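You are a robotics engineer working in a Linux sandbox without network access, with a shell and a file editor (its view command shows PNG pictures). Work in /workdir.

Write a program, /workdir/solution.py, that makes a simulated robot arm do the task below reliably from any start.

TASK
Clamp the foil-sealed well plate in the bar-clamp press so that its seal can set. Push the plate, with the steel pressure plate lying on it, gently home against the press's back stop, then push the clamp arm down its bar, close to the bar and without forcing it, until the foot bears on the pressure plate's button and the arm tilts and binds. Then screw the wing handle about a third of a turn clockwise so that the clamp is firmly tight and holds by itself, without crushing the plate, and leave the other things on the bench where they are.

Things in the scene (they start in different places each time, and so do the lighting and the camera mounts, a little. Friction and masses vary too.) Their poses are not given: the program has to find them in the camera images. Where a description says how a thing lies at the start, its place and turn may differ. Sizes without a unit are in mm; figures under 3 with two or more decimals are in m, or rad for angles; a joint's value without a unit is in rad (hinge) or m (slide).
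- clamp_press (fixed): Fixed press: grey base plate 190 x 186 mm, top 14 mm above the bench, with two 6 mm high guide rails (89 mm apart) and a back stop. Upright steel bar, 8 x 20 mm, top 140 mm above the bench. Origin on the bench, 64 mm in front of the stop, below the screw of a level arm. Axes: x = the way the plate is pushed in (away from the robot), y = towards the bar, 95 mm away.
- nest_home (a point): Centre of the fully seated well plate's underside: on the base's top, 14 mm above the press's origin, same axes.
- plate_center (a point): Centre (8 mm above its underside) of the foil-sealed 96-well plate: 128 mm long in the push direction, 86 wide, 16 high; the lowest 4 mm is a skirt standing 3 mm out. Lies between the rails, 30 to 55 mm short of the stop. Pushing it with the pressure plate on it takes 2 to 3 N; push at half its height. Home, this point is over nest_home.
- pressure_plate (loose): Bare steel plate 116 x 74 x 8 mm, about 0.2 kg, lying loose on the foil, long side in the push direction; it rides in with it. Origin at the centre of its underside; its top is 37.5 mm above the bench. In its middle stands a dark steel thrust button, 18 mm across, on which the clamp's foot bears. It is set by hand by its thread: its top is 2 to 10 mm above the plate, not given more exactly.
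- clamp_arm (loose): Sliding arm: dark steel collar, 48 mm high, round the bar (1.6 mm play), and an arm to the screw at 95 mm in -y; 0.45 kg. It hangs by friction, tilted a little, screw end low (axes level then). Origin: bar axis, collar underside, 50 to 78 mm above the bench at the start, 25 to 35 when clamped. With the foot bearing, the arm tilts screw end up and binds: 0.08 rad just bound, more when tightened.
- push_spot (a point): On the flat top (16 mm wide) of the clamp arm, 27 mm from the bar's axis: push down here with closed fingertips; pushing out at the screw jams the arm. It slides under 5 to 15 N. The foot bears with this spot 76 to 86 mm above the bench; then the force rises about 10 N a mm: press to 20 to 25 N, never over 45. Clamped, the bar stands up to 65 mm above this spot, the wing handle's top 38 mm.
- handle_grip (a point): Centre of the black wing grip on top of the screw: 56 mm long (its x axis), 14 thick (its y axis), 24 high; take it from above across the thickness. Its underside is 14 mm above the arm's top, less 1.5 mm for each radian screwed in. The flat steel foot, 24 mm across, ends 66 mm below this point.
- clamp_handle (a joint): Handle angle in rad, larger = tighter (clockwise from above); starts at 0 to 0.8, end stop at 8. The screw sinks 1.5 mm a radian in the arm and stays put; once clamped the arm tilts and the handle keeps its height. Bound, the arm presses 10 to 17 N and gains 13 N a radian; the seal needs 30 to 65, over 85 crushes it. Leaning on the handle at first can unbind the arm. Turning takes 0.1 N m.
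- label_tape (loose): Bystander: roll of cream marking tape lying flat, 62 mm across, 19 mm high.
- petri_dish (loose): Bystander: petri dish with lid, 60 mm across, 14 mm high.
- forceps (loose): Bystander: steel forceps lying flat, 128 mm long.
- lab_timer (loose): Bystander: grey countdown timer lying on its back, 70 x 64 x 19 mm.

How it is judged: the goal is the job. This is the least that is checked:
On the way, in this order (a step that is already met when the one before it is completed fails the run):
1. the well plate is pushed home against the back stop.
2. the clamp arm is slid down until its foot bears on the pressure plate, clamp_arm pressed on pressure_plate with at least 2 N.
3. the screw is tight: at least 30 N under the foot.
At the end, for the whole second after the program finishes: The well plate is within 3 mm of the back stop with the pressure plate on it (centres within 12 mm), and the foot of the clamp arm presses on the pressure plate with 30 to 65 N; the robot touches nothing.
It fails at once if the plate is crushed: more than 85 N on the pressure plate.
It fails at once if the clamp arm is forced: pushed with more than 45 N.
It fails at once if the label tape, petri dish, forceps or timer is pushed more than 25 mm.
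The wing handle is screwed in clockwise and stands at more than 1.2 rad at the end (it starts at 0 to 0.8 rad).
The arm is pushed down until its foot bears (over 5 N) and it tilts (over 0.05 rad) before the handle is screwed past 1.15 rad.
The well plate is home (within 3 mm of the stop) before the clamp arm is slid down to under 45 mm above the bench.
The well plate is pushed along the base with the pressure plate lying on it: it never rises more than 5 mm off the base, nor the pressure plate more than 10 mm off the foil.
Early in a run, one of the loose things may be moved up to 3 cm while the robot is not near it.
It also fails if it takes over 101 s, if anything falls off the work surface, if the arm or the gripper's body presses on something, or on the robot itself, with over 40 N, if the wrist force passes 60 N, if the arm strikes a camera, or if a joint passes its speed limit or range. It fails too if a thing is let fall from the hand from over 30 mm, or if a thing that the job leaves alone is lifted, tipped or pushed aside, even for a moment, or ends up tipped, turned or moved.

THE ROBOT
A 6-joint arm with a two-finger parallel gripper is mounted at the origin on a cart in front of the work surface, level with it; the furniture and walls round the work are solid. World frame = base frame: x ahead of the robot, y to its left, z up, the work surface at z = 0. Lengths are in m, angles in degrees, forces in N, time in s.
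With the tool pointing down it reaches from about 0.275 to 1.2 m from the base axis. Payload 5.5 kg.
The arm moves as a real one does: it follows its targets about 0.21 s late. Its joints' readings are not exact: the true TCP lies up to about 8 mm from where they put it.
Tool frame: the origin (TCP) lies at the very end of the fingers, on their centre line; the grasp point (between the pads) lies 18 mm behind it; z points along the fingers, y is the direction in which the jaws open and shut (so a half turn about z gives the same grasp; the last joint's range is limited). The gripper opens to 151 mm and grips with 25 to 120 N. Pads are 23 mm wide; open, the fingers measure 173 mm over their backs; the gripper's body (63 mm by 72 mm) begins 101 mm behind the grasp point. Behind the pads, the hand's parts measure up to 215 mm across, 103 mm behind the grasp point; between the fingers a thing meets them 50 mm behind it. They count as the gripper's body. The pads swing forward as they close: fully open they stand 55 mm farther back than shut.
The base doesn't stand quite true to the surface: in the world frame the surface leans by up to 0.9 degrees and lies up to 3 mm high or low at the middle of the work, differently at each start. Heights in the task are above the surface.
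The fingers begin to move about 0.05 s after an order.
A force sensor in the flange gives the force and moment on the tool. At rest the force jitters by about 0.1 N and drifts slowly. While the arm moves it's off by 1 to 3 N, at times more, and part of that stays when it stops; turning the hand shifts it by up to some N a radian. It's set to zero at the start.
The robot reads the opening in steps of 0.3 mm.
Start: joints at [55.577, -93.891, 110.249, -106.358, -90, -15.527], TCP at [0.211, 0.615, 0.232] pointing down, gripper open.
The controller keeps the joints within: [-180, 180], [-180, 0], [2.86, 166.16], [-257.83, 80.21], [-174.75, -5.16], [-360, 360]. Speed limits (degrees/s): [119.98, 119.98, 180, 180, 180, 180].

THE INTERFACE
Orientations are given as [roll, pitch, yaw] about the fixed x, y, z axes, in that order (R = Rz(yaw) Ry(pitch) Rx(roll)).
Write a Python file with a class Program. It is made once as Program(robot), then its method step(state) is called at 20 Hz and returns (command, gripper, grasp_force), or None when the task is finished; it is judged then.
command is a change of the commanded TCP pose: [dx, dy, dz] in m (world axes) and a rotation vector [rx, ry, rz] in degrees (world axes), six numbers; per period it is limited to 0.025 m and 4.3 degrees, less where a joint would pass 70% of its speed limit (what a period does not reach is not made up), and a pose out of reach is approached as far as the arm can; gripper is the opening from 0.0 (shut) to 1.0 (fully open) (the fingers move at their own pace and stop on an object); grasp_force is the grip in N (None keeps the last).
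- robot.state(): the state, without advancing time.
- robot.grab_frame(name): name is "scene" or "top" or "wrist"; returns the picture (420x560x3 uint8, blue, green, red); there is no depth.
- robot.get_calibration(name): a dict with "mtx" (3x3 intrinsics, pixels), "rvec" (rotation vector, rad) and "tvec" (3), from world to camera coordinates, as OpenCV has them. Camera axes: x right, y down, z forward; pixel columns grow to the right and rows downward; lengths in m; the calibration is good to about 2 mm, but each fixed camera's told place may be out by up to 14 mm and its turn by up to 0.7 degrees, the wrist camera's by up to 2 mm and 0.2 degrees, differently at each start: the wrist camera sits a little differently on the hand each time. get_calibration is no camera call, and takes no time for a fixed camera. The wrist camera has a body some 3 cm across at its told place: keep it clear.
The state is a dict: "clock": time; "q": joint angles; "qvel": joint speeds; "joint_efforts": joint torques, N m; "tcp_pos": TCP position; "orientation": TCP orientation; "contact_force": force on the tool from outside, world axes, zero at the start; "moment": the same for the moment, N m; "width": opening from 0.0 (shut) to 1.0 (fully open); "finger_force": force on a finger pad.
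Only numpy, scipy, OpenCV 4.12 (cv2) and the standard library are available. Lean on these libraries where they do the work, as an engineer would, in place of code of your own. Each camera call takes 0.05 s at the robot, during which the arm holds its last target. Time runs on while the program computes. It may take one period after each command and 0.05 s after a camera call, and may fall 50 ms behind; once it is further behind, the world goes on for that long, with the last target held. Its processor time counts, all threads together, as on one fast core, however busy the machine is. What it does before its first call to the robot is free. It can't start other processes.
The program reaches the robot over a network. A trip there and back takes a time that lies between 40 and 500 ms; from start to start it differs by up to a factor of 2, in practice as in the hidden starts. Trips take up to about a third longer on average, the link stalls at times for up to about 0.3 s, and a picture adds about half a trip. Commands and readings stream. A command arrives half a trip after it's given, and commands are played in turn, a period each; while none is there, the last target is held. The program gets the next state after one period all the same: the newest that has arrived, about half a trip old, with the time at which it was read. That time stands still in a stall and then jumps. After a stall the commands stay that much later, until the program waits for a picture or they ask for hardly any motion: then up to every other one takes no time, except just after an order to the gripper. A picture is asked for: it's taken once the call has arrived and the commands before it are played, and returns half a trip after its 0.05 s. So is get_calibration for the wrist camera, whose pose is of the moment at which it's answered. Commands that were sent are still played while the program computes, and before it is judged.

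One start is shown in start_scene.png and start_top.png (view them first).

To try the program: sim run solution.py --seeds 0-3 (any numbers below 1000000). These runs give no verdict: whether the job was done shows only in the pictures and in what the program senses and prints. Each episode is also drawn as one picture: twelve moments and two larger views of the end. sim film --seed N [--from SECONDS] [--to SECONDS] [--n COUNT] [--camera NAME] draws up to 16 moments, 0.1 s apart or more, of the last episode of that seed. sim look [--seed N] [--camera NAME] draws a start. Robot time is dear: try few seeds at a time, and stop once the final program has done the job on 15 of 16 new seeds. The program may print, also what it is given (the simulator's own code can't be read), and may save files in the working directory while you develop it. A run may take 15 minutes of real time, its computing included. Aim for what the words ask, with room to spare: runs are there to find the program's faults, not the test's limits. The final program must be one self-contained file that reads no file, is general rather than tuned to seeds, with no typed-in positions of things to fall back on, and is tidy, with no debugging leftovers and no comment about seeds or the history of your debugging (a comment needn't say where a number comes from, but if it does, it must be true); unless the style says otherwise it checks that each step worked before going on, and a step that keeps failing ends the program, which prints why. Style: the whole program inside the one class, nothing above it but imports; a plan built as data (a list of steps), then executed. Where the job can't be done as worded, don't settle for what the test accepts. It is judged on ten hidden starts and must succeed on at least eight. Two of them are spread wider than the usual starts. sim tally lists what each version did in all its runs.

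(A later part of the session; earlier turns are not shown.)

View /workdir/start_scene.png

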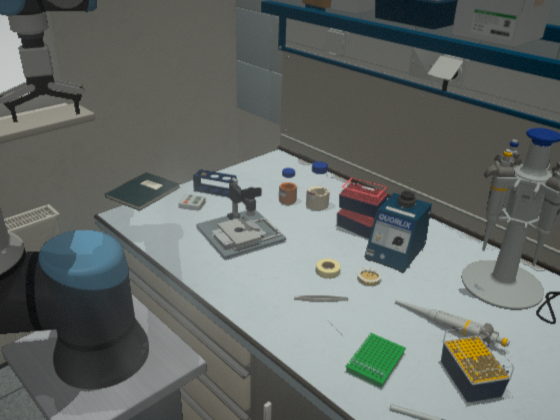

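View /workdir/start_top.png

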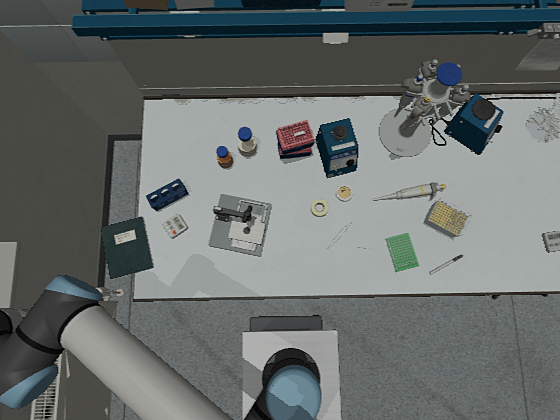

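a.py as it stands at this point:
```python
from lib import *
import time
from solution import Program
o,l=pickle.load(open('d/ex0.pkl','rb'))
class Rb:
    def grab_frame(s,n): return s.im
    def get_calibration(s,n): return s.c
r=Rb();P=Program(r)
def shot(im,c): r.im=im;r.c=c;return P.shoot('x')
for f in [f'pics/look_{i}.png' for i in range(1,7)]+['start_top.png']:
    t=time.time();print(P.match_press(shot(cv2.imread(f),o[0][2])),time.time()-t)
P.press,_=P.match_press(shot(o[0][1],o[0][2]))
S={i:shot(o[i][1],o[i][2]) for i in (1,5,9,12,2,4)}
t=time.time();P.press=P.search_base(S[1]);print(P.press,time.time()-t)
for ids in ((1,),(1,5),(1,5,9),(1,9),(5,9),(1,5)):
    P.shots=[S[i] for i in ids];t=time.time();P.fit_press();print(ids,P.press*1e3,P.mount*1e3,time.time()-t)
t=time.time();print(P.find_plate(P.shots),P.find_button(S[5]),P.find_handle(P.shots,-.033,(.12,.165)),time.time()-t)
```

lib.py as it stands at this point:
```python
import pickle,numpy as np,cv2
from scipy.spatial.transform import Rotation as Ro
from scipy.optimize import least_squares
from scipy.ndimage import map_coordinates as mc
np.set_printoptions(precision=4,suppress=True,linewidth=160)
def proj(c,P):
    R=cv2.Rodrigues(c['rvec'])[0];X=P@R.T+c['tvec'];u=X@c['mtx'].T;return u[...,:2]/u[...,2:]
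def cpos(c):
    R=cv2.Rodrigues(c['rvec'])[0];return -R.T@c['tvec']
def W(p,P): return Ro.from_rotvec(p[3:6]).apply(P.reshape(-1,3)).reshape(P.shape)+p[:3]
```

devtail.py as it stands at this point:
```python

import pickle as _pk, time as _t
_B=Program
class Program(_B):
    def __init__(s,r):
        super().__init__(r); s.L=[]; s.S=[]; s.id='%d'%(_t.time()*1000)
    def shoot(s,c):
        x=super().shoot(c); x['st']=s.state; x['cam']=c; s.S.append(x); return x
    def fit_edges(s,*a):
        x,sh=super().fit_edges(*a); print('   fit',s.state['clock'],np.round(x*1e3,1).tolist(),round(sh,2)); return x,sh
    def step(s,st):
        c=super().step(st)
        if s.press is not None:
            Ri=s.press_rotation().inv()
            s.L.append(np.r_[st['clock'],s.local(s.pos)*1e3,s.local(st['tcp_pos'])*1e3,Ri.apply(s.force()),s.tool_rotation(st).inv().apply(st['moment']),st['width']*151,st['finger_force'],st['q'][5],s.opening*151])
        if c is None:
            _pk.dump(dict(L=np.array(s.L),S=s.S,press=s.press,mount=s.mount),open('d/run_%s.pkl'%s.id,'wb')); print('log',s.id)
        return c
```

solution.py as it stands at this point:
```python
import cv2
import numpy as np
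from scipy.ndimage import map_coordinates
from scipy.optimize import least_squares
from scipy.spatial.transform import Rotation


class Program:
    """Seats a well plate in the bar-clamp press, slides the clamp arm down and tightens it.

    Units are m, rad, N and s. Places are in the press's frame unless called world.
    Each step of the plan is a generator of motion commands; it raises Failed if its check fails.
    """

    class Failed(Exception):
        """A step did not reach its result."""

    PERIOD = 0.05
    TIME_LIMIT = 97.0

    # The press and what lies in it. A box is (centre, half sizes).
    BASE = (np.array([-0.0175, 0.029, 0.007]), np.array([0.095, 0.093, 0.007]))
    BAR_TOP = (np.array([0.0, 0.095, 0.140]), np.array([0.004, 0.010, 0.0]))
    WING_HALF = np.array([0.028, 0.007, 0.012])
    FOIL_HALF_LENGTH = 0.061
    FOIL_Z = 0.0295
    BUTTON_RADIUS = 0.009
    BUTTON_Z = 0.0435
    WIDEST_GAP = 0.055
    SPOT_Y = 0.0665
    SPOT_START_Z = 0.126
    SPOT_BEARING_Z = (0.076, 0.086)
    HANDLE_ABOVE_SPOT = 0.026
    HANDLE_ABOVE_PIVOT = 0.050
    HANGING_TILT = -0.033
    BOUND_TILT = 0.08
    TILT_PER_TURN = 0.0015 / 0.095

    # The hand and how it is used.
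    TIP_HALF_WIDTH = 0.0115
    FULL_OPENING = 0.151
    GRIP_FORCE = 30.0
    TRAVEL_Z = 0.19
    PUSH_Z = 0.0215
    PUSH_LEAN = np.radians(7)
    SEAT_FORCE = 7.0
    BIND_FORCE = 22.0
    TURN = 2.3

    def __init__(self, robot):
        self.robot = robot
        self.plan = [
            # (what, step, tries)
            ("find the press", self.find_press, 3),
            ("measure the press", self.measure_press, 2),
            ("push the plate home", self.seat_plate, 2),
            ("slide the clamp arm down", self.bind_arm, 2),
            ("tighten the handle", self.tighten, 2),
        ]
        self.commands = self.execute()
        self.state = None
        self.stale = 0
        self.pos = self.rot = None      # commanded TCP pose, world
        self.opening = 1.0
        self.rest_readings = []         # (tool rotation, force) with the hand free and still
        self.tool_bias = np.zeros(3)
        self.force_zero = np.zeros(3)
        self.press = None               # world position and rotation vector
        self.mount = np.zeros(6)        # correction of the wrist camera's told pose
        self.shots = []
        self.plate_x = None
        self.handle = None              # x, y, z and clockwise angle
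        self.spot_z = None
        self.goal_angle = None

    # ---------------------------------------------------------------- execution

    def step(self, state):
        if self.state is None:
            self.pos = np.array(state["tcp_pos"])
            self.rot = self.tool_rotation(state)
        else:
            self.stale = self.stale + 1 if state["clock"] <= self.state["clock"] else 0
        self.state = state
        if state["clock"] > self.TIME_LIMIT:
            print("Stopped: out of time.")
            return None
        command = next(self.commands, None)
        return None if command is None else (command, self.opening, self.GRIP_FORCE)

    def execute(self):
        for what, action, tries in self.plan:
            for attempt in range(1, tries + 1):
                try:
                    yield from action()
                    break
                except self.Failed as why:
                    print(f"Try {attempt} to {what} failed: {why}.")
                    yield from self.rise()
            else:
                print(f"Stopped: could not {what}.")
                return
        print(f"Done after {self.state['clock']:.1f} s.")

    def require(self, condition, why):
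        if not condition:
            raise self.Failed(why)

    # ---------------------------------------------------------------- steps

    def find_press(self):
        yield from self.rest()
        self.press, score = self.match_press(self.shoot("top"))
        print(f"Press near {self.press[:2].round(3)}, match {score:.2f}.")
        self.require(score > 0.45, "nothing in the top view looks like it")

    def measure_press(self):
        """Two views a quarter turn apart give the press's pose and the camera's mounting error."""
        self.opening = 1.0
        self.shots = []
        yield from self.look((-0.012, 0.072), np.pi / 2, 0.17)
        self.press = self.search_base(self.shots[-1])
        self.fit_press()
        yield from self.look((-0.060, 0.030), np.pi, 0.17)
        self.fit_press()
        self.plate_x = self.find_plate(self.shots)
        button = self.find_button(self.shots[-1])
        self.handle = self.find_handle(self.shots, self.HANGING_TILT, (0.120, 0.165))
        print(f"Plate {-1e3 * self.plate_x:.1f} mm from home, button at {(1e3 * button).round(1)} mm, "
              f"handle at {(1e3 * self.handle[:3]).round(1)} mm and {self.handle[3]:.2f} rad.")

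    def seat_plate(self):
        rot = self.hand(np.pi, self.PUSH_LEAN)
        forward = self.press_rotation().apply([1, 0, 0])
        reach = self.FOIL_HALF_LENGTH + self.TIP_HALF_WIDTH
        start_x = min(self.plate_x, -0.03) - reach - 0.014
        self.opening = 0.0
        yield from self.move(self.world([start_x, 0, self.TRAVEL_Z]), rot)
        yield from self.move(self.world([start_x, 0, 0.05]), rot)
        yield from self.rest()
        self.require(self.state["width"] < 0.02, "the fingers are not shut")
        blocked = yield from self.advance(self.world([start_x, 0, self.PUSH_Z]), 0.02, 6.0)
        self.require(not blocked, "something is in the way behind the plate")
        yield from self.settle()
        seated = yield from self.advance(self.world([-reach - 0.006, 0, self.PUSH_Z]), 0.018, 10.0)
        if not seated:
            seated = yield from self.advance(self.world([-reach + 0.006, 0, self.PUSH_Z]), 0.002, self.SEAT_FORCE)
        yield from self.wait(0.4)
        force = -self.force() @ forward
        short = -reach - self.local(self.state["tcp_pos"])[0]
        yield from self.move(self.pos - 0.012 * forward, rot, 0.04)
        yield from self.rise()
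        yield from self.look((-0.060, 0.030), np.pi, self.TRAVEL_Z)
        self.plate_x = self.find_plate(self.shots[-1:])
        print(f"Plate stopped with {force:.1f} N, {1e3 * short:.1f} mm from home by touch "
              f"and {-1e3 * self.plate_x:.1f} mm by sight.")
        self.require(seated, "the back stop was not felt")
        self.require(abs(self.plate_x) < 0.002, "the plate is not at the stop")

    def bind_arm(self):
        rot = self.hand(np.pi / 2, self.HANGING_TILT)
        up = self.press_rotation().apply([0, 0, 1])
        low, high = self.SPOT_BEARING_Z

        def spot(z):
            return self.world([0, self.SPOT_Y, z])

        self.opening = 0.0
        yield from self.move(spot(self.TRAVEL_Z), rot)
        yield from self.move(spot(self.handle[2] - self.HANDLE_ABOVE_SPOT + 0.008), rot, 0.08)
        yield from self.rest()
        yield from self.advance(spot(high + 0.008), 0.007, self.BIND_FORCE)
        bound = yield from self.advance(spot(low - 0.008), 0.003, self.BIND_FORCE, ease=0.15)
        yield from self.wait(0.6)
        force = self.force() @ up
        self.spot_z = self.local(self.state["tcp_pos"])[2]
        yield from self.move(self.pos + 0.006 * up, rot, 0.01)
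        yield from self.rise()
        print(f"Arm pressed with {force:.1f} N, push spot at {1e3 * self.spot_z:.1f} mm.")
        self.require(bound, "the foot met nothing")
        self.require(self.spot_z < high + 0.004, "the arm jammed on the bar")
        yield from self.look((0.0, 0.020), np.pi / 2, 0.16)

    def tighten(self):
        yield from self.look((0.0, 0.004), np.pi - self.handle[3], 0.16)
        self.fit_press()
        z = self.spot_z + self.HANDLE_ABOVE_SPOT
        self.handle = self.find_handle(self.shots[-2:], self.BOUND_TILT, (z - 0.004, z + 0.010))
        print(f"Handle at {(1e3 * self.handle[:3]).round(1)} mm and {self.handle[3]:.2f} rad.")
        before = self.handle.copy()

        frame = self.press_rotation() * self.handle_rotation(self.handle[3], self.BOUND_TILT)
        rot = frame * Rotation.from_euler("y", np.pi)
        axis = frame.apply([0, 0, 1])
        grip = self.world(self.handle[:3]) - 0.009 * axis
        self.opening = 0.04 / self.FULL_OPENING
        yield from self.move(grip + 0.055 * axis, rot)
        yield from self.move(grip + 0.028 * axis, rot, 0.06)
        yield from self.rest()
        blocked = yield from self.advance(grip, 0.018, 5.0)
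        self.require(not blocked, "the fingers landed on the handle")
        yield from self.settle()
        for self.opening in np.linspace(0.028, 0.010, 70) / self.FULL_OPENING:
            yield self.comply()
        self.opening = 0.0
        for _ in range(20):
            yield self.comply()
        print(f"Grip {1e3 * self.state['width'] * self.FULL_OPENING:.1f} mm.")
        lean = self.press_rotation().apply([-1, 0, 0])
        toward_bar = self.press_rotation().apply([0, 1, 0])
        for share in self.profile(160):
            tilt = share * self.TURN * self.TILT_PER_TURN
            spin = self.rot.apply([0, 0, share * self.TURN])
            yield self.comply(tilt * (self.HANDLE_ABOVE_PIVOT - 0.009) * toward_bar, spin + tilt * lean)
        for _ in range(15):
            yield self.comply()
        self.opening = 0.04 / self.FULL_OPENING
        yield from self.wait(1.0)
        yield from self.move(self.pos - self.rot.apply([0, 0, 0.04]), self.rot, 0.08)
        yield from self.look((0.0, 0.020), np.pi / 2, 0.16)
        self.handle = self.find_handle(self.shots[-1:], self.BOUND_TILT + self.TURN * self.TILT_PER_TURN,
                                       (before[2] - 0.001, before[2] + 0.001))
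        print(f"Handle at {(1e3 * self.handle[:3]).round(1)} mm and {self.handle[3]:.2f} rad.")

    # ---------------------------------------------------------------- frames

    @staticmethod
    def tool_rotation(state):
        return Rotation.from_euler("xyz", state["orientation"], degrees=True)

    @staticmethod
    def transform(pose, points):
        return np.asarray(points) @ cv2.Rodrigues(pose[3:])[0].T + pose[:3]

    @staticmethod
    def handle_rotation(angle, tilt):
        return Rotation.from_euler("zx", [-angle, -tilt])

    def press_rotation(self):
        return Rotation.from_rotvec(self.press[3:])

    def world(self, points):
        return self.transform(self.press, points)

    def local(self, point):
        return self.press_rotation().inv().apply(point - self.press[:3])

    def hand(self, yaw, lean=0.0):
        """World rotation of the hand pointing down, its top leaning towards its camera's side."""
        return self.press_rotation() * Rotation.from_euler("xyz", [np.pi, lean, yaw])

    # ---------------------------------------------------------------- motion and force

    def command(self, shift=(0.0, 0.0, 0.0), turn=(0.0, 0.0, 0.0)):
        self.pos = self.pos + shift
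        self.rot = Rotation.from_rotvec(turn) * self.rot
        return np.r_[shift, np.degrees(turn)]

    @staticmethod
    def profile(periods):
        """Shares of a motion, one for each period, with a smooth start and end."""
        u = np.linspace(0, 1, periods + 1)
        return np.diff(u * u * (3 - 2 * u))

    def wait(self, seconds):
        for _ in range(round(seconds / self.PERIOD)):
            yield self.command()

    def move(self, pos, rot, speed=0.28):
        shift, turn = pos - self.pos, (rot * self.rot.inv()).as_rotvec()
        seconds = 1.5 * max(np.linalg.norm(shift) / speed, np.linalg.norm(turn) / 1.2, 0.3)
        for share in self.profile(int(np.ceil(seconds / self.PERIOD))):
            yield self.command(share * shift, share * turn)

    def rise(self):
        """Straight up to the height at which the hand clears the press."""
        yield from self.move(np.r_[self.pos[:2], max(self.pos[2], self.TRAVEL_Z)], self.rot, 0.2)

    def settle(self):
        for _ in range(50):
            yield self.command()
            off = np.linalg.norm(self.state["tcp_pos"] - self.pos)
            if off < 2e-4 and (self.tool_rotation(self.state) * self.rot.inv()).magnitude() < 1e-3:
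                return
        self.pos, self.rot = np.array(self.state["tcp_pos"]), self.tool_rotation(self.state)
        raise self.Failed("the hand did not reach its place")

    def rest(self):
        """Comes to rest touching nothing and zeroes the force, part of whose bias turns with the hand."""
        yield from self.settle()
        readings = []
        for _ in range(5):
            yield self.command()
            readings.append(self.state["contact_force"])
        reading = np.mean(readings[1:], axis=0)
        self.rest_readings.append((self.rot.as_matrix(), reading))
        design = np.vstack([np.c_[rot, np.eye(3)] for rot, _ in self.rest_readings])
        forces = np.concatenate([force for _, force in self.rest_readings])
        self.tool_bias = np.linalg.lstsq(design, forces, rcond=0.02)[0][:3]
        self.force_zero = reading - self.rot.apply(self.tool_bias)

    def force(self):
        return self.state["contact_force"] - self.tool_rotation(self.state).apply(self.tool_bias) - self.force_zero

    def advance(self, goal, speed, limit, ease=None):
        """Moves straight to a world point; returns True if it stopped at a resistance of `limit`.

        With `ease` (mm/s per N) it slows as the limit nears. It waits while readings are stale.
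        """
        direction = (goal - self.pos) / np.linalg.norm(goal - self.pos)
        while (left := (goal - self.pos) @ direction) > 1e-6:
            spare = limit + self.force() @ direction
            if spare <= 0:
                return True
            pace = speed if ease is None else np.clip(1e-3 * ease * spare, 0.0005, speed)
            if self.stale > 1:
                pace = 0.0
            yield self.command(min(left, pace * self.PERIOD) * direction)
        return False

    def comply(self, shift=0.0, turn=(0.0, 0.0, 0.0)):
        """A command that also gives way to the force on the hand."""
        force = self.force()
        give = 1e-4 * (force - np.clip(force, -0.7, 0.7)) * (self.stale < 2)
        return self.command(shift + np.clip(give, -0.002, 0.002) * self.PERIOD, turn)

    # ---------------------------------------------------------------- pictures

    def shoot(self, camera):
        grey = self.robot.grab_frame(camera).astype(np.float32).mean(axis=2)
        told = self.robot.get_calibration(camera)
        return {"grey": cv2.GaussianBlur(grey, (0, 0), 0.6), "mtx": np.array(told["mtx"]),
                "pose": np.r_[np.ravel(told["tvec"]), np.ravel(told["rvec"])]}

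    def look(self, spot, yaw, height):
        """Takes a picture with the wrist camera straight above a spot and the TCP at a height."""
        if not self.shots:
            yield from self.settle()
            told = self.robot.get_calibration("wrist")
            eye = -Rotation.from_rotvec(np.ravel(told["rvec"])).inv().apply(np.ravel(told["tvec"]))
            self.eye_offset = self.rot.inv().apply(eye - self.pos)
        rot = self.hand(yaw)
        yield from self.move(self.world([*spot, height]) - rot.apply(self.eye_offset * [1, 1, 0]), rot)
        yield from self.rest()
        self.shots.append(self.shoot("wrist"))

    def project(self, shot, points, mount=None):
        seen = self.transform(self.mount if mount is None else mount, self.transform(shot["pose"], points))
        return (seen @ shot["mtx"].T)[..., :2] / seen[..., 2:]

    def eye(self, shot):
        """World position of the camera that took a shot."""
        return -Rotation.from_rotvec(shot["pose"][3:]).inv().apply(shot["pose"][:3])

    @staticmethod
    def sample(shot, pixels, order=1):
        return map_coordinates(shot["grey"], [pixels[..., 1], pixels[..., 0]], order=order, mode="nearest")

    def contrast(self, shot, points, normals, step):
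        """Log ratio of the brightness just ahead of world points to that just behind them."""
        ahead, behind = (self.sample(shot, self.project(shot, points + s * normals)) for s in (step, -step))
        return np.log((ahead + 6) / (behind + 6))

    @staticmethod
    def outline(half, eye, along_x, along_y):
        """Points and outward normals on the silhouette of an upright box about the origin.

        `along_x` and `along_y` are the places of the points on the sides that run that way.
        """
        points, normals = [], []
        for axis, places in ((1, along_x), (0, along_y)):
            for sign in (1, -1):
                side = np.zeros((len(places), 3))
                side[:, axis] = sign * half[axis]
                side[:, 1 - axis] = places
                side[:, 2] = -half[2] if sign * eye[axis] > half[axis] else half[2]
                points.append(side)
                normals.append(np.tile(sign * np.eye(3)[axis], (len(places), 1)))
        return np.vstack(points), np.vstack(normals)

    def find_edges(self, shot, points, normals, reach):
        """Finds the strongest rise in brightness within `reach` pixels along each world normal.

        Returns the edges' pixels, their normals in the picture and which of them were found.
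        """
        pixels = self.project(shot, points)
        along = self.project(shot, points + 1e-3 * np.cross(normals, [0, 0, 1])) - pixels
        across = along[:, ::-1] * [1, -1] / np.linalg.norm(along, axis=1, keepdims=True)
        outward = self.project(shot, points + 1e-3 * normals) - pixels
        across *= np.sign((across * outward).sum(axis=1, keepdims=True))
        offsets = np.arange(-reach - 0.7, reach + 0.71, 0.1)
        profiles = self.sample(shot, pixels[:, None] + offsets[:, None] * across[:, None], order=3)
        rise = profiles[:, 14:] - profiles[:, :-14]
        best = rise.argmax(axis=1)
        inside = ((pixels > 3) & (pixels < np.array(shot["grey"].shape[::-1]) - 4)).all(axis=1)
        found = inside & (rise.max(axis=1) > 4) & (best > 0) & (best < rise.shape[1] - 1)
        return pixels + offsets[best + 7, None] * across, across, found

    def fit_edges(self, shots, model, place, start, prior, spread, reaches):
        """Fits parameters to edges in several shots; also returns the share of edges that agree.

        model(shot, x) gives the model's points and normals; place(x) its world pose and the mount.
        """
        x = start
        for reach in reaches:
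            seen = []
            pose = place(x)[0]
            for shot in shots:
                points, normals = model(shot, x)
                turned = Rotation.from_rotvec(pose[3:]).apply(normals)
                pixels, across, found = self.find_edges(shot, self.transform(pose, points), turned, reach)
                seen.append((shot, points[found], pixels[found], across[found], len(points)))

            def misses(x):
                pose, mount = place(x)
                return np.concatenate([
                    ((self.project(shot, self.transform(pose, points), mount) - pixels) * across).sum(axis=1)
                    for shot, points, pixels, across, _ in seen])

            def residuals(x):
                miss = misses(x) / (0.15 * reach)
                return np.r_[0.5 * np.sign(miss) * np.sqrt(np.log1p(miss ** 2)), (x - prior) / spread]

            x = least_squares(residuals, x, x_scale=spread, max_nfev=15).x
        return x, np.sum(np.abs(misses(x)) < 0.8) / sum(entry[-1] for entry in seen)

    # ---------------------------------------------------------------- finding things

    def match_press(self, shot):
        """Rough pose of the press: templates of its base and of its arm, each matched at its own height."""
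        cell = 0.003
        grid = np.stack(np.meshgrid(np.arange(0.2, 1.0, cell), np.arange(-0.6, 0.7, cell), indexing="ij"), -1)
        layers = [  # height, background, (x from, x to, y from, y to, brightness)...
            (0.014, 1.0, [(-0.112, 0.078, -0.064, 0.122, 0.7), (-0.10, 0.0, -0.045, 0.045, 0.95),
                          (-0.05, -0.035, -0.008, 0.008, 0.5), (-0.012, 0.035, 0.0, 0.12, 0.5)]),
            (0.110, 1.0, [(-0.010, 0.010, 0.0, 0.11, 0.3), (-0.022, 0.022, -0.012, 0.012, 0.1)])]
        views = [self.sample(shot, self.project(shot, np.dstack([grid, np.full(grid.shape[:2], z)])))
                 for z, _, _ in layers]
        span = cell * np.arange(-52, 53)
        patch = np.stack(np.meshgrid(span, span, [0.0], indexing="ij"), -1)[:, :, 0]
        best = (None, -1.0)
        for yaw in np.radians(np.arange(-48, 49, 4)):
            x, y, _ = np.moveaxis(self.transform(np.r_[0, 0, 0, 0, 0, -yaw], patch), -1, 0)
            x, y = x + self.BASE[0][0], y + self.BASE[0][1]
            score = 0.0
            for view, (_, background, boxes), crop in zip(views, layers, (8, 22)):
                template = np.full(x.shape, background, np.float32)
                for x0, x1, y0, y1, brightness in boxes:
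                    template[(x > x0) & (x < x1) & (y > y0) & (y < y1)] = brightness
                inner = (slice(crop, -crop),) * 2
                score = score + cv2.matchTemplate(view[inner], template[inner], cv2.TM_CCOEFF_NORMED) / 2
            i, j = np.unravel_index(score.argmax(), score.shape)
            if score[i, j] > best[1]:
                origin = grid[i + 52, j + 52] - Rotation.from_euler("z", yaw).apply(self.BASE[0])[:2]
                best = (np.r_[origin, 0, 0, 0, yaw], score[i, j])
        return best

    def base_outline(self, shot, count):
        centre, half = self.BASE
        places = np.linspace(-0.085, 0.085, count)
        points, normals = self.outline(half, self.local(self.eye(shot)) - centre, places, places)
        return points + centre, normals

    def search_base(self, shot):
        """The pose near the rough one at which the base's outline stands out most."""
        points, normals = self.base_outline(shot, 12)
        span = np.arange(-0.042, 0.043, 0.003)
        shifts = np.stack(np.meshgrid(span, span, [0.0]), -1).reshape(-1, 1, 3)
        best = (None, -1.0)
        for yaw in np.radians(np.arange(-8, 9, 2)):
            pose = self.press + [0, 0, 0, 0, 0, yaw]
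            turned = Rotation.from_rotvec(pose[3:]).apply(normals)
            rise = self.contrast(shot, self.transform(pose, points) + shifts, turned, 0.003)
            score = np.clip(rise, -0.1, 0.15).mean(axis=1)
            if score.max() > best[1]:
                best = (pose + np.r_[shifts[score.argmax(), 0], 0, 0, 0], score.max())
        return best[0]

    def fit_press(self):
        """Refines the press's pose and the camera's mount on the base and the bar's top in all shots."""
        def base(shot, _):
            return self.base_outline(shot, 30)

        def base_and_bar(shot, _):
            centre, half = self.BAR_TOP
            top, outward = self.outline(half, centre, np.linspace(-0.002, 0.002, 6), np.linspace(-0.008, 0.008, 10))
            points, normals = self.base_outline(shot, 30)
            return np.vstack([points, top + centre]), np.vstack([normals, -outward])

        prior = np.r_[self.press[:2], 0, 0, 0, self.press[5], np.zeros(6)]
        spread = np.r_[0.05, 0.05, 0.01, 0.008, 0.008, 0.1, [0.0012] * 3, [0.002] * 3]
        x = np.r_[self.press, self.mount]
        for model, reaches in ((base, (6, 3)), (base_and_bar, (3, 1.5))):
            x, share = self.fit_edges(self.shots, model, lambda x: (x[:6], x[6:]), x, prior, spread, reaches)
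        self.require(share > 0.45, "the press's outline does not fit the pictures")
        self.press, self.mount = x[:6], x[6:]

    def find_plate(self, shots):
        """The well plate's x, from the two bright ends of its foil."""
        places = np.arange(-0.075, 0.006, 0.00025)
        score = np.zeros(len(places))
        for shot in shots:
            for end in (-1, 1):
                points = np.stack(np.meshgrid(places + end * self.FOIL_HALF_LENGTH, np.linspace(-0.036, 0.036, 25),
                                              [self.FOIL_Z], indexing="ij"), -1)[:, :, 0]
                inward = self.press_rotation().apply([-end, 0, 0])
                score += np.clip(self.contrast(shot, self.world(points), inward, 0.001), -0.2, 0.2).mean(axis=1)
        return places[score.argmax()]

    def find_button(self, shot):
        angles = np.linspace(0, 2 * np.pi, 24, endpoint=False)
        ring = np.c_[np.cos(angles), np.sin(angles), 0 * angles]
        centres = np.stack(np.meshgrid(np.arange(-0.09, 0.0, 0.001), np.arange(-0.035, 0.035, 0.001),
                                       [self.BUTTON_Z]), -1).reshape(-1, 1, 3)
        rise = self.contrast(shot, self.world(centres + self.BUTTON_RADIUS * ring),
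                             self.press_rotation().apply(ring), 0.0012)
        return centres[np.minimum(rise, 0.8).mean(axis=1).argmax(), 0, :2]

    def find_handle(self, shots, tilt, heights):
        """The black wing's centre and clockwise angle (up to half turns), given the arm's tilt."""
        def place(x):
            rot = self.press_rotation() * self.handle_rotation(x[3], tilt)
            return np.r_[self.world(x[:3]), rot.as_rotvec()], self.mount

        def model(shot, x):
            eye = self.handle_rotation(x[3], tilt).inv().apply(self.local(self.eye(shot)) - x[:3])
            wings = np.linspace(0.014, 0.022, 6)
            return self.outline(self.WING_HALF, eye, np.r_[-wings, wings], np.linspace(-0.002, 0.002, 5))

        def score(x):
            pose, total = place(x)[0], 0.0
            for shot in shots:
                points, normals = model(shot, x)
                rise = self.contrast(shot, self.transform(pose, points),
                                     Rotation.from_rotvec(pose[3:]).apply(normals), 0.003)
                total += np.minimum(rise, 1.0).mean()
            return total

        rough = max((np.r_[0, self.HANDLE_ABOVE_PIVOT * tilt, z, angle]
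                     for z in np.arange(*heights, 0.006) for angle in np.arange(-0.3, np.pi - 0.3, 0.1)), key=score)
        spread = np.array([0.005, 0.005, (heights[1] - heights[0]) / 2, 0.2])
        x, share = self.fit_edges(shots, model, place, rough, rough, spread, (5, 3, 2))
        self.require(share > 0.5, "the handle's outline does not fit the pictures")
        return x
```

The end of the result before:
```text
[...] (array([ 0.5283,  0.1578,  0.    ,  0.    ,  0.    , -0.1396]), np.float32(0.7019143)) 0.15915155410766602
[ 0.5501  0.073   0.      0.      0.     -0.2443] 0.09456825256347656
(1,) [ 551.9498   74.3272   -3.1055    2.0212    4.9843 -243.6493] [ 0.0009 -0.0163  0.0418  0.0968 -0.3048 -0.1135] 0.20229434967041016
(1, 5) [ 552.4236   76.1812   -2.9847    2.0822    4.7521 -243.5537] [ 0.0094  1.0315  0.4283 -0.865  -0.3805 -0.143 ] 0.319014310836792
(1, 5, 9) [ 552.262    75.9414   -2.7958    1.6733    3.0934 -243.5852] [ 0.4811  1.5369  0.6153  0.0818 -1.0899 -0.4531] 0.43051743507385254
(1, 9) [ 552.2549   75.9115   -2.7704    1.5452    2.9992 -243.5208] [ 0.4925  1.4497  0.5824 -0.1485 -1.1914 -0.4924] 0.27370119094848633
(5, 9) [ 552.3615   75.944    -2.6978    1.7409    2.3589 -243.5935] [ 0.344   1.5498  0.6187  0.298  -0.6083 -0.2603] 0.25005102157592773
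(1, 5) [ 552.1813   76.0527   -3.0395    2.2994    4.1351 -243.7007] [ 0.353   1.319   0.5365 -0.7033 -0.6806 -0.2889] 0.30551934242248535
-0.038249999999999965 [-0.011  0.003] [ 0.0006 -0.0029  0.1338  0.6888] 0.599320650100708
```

```bash
cd /workdir; sed -i 's/centres\[np.minimum(rise, 0.8).mean(axis=1).argmax(), 0, :2\]/centres[np.quantile(rise, 0.15, axis=1).argmax(), 0, :2]/' solution.py; python3 a.py | tail -1
cat > go.sh <<'E'
cat solution.py devtail.py > dev.py; sim run dev.py --seeds $1
E
sh go.sh 0
```

```text
-0.038249999999999965 [-0.006 -0.013] [ 0.0006 -0.0029  0.1338  0.6888] 0.5999274253845215
seed 0: ran (40.0 s, 0.61 s of it while the program computed)
  peaks (forces smoothed over 0.04 s; joint_speed as a share of its limit): {'wrist_N': 16.32, 'joint_speed': 0.36}
  printed:
    Press near [0.562 0.076], match 0.72.
       fit 5.0917 [551.9, 74.4, -3.1, 1.6, 1.9, -243.3, 0.0, -0.0, 0.0, 0.1, -0.1, -0.0] 0.78
       fit 5.0917 [552.0, 74.3, -3.2, 2.5, 4.7, -243.2, 0.0, -0.0, 0.0, 0.1, -0.3, -0.1] 0.85
       fit 8.4083 [552.1, 76.1, -3.3, 5.2, 2.9, -243.7, 0.1, 1.1, 0.5, -1.1, 0.2, 0.0] 0.82
       fit 8.4083 [552.5, 76.4, -3.2, 2.4, 5.3, -243.2, -0.0, 1.0, 0.4, -0.8, -0.3, -0.1] 0.55
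       fit 8.4083 [-0.4, -2.0, 137.2, 690.0] 0.62
    Plate 39.0 mm from home, button at [-3. 10.] mm, handle at [ -0.4  -2.  137.2] mm and 0.69 rad.
    Plate stopped with 12.1 N, 1.5 mm from home by touch and 2.5 mm by sight.
    Try 1 to push the plate home failed: the plate is not at the stop.
    Plate stopped with 12.6 N, 1.5 mm from home by touch and 2.2 mm by sight.
    Try 2 to push the plate home failed: the plate is not at the stop.
    Stopped: could not push the plate home.
    log 1799219509091
seed 0 drawn, picture: /workdir/pics/film_3_0.png
1 run
```

```bash
cd /workdir; cat >> lib.py <<'E'
import glob,sys
from solution import Program
def load(i=-1):
    f=sorted(glob.glob('d/run_*'))[i] if isinstance(i,int) else 'd/run_%s.pkl'%i
    D=pickle.load(open(f,'rb'));P=Program(None);P.press=D['press'];P.mount=D['mount'];return D,P
def ortho(P,sh,z,x=(-.13,.09),y=(-.08,.14),res=.00025,tick=20):
    xs=np.arange(x[1],x[0],-res);ys=np.arange(y[1],y[0],-res)
    G=np.stack([*np.meshgrid(xs,ys,indexing='ij'),np.full((len(xs),len(ys)),z)],-1)
    a=P.sample(sh,P.project(sh,P.world(G)),3).clip(0,255);a=cv2.cvtColor(((a/255)**.6*255).astype('u1'),8)
    for k in range(-200,201,tick):
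        v=round((x[1]-k/1e3)/res);u=round((y[1]-k/1e3)/res)
        if 0<=v<len(xs):a[v,::6]=(0,0,255);cv2.putText(a,str(k),(0,v),0,.5,(255,0,0))
        if 0<=u<len(ys):a[::6,u]=(0,0,255);cv2.putText(a,str(k),(u,12),0,.5,(255,0,0))
    return a
E
cat > a.py <<'E'
from lib import *
D,P=load();S=D['S'];L=D['L']
cv2.imwrite('m.png',np.vstack([np.hstack([ortho(P,S[2],.0375),ortho(P,S[3],.0295)]),np.hstack([ortho(P,S[1],.14),ortho(P,S[2],.14)])]))
np.set_printoptions(precision=1)
print(L[(L[:,0]>13)&(L[:,0]<23)][::2,:10])
E
python3 a.py
```

View /workdir/m.png

```text
[[  13.  -125.5   -0.    25.  -125.5    0.    32.3    0.9   -0.3    0.1]
 [  13.1 -125.5   -0.    23.  -125.5    0.    30.3    0.1    0.2    0.5]
 [  13.2 -125.5   -0.    21.5 -125.5    0.    28.3    0.2   -0.1    0.5]
 [  13.3 -125.5   -0.    21.5 -125.5    0.    26.3    0.3   -0.5    0.2]
 [  13.4 -125.5   -0.    21.5 -125.5    0.    24.4   -0.1    0.3    0.3]
 [  13.5 -125.5   -0.    21.5 -125.5   -0.    22.9   -0.5    0.5    0.3]
 [  13.6 -125.5   -0.    21.5 -125.5   -0.    22.1   -0.1    0.2    0. ]
 [  13.7 -125.5   -0.    21.5 -125.5   -0.    21.8   -0.1   -0.     0.1]
 [  13.8 -123.7   -0.    21.5 -125.5   -0.    21.6   -0.1   -0.1    0.2]
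 [  13.9 -121.9   -0.    21.5 -125.5    0.    21.5   -0.1   -0.     0.2]
 [  14.  -120.1   -0.    21.5 -125.2   -0.    21.5   -0.2    0.1    0.4]
 [  14.1 -118.3   -0.    21.5 -124.2   -0.    21.5    0.1   -0.1    0.4]
 [  14.2 -116.5   -0.    21.5 -122.8    0.    21.5    0.    -0.     0.1]
 [  14.3 -114.7   -0.    21.5 -121.3    0.    21.5   -0.2    0.1    0.2]
 [  14.4 -112.9   -0.    21.5 -119.6    0.    21.5    0.2   -0.1    0.1]
 [  14.5 -111.1   -0.    21.5 -117.8    0.    21.5   -0.1    0.1    0.3]
 [  14.6 -109.3   -0.    21.5 -116.     0.    21.5   -0.    -0.3   -0. ]
 [  14.7 -107.5   -0.    21.5 -114.2    0.    21.5   -0.    -0.2   -0.1]
 [  14.8 -105.7   -0.    21.5 -112.6    0.    21.5    0.2    0.4    0.3]
 [  14.9 -103.9   -0.    21.5 -110.7    0.    21.5    0.2   -0.4   -0.4]
 [  15.  -102.1   -0.    21.5 -109.     0.    21.4   -3.4   -0.4    2.1]
 [  15.1 -100.3   -0.    21.5 -107.3    0.    21.4   -3.1   -0.     2.4]
 [  15.2  -98.5   -0.    21.5 -105.5    0.    21.4   -2.9   -0.1    2.3]
 [  15.3  -96.7   -0.    21.5 -103.8    0.    21.4   -3.2   -0.2    2.1]
 [  15.4  -94.9   -0.    21.5 -101.9    0.    21.4   -3.3   -0.5    2.5]
 [  15.5  -93.1   -0.    21.5 -100.2    0.    21.4   -3.1   -0.3    2.2]
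 [  15.6  -91.3   -0.    21.5  -98.6    0.    21.4   -2.6   -0.6    2.4]
 [  15.7  -89.5   -0.    21.5  -96.6    0.    21.4   -2.4    0.4    2.8]
 [  15.8  -87.7   -0.    21.5  -94.7    0.    21.4   -2.9    0.1    2.4]
 [  15.9  -85.9    0.    21.5  -93.     0.    21.4   -3.1    0.6    2. ]
 [  16.   -84.1    0.    21.5  -91.1    0.    21.4   -3.2    0.1    2.3]
 [  16.1  -82.3    0.    21.5  -89.3    0.    21.4   -2.9    0.2    2.4]
 [  16.2  -80.5    0.    21.5  -87.6    0.    21.4   -3.    -0.3    2.2]
 [  16.3  -78.7    0.    21.5  -85.7    0.    21.4   -3.3    0.1    2.5]
 [  16.4  -78.4    0.    21.5  -84.2    0.    21.4   -3.5   -0.5    2.3]
 [  16.5  -78.2   -0.    21.5  -82.1    0.    21.4   -3.1    0.4    2.4]
 [  16.6  -78.    -0.    21.5  -80.5    0.    21.4   -2.7   -0.     2. ]
 [  16.7  -77.8   -0.    21.5  -79.5    0.    21.4   -3.2    0.6    2.2]
 [  16.8  -77.6   -0.    21.5  -78.9    0.    21.4   -3.2    0.3    2.2]
 [  16.9  -77.4   -0.    21.5  -78.5    0.    21.4   -2.7    0.     2.3]
 [  17.   -77.2   -0.    21.5  -78.2    0.    21.4   -2.8   -0.2    2.4]
 [  17.1  -77.    -0.    21.5  -78.     0.    21.4   -2.9    0.1    2.6]
 [  17.2  -76.8   -0.    21.5  -77.8    0.    21.4   -3.    -0.     2.3]
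 [  17.3  -76.6   -0.    21.5  -77.6    0.    21.4   -3.2   -0.1    2.3]
 [  17.4  -76.4   -0.    21.5  -77.4    0.    21.4   -2.8   -0.1    2.2]
 [  17.5  -76.2   -0.    21.5  -77.2    0.    21.4   -3.    -0.5    2.2]
 [  17.6  -76.    -0.    21.5  -77.     0.    21.4   -3.3   -0.     2.2]
 [  17.7  -75.8   -0.    21.5  -76.8    0.    21.4   -3.6    0.1    2. ]
 [  17.8  -75.6   -0.    21.5  -76.6    0.    21.4   -3.3    0.1    2.3]
 [  17.9  -75.4   -0.    21.5  -76.4    0.    21.4   -3.3   -0.     2. ]
 [  18.   -75.2   -0.    21.5  -76.2    0.    21.4   -3.2   -0.1    2.4]
 [  18.1  -75.    -0.    21.5  -76.     0.    21.4   -3.1    0.     2.3]
 [  18.2  -74.8   -0.    21.5  -75.8    0.    21.4   -3.1   -0.3    2.3]
 [  18.3  -74.6   -0.    21.5  -75.6    0.    21.4   -3.    -0.3    2.4]
 [  18.4  -74.4   -0.    21.5  -75.4    0.    21.4   -3.    -0.3    2.4]
 [  18.5  -74.2   -0.    21.5  -75.2    0.    21.4   -3.1   -0.4    2.5]
 [  18.6  -74.    -0.    21.5  -75.     0.    21.4   -3.2   -0.3    2.5]
 [  18.7  -73.8   -0.    21.5  -74.8    0.    21.4   -3.1    0.     2.6]
 [  18.8  -73.6   -0.    21.5  -74.6    0.    21.4   -3.     0.1    2.6]
 [  18.9  -73.4   -0.    21.5  -74.4    0.    21.4   -2.9   -0.2    2.4]
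 [  19.   -73.2   -0.    21.5  -74.3    0.    21.4   -4.8   -0.3    3.6]
 [  19.1  -73.    -0.    21.5  -74.2    0.    21.3   -6.5   -0.2    5.5]
 [  19.2  -73.    -0.    21.5  -74.1    0.    21.2   -8.2   -0.1    6.4]
 [  19.3  -73.    -0.    21.5  -74.     0.    21.2   -9.8   -0.4    7. ]
 [  19.4  -73.    -0.    21.5  -74.     0.    21.1  -11.4   -0.5    9. ]
 [  19.5  -73.    -0.    21.5  -74.     0.    21.   -11.9   -0.4    9.1]
 [  19.6  -74.2   -0.    21.5  -73.9    0.    21.   -12.5   -0.4    9.9]
 [  19.7  -77.2   -0.    21.5  -73.9    0.    21.   -12.9   -0.4   10.2]
 [  19.8  -80.8   -0.    21.5  -74.     0.1   21.1  -10.2   -0.4    7.7]
 [  19.9  -83.8   -0.    21.5  -74.4    0.1   21.2   -0.9    0.3   -0.4]
 [  20.   -85.    -0.    21.5  -75.8    0.    21.5    0.3    0.2   -0.2]
 [  20.1  -85.     0.    24.4  -78.4   -0.    21.5    0.9   -0.1    0.1]
 [  20.2  -85.1    0.    32.4  -81.2    0.    21.5   -0.     0.1    0.1]
 [  20.3  -85.1    0.    44.6  -83.3    0.    21.8    0.5    0.    -0.3]
 [  20.4  -85.2    0.1   60.2  -84.2   -0.    23.3    0.2   -0.1   -0.5]
 [  20.5  -85.3    0.1   78.   -84.9   -0.    29.2   -0.3   -0.3   -0.7]
 [  20.6  -85.4    0.1   97.3  -85.     0.    38.4    0.8    0.2   -1.3]
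 [  20.7  -85.5    0.2  117.   -84.9    0.1   48.7    0.8    0.3   -1.6]
 [  20.8  -85.6    0.2  136.2  -84.8    0.1   66.4   -0.3   -0.4   -1. ]
 [  20.9  -85.7    0.2  154.1  -84.7    0.2   83.9   -0.4   -0.7   -1.6]
 [  21.   -85.8    0.3  169.6  -84.6    0.2  102.6   -0.1    0.2   -0.3]
 [  21.1  -85.9    0.3  181.8  -84.6    0.3  119.9    1.5    0.7    0.7]
 [  21.2  -85.9    0.3  189.8  -84.7    0.3  138.2    0.9   -0.5    1. ]
 [  21.3  -86.     0.3  192.7  -84.9    0.3  155.    -0.6    0.2   -0.3]
 [  21.4  -78.3    0.7  192.6  -85.1    0.3  170.3    0.1    1.     1. ]
 [  21.5  -58.8    1.6  192.1  -85.3    0.3  180.9   -0.2   -0.1    0.4]
 [  21.6  -32.8    2.9  191.5  -84.9    0.4  186.8   -0.9    0.4    0.1]
 [  21.7   -5.4    4.3  190.9  -80.3    0.6  190.    -2.    -0.2   -0.2]
 [  21.8   18.     5.5  190.4  -66.8    1.4  191.7   -0.6    0.8    0.2]
 [  21.9   32.2    6.2  190.   -49.1    2.3  192.4   -0.9   -0.1    1.9]
 [  22.    34.3    6.3  190.   -24.     3.5  192.7    0.     0.6   -0.2]
 [  22.1   34.3    6.3  190.    -3.     4.5  192.3    1.6   -0.4    0.5]
 [  22.1   34.3    6.3  190.     5.4    4.9  192.     1.5    0.4   -0.7]
 [  22.1   34.3    6.3  190.     5.4    4.9  192.     1.5    0.4   -0.7]
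 [  22.4   34.3    6.3  190.    30.6    6.1  190.3    0.2    0.2   -0.1]
 [  22.5   34.3    6.3  190.    32.7    6.2  190.1    0.     0.7    0.2]
 [  22.6   34.3    6.3  190.    33.6    6.2  190.    -0.2   -0.1    0.1]
 [  22.7   34.3    6.3  190.    34.     6.3  190.     0.    -0.1    0. ]
 [  22.8   34.3    6.3  190.    34.1    6.3  190.     0.2    0.4   -0.4]
 [  22.9   34.3    6.3  190.    34.2    6.3  190.    -0.2    0.3   -0.1]]
```

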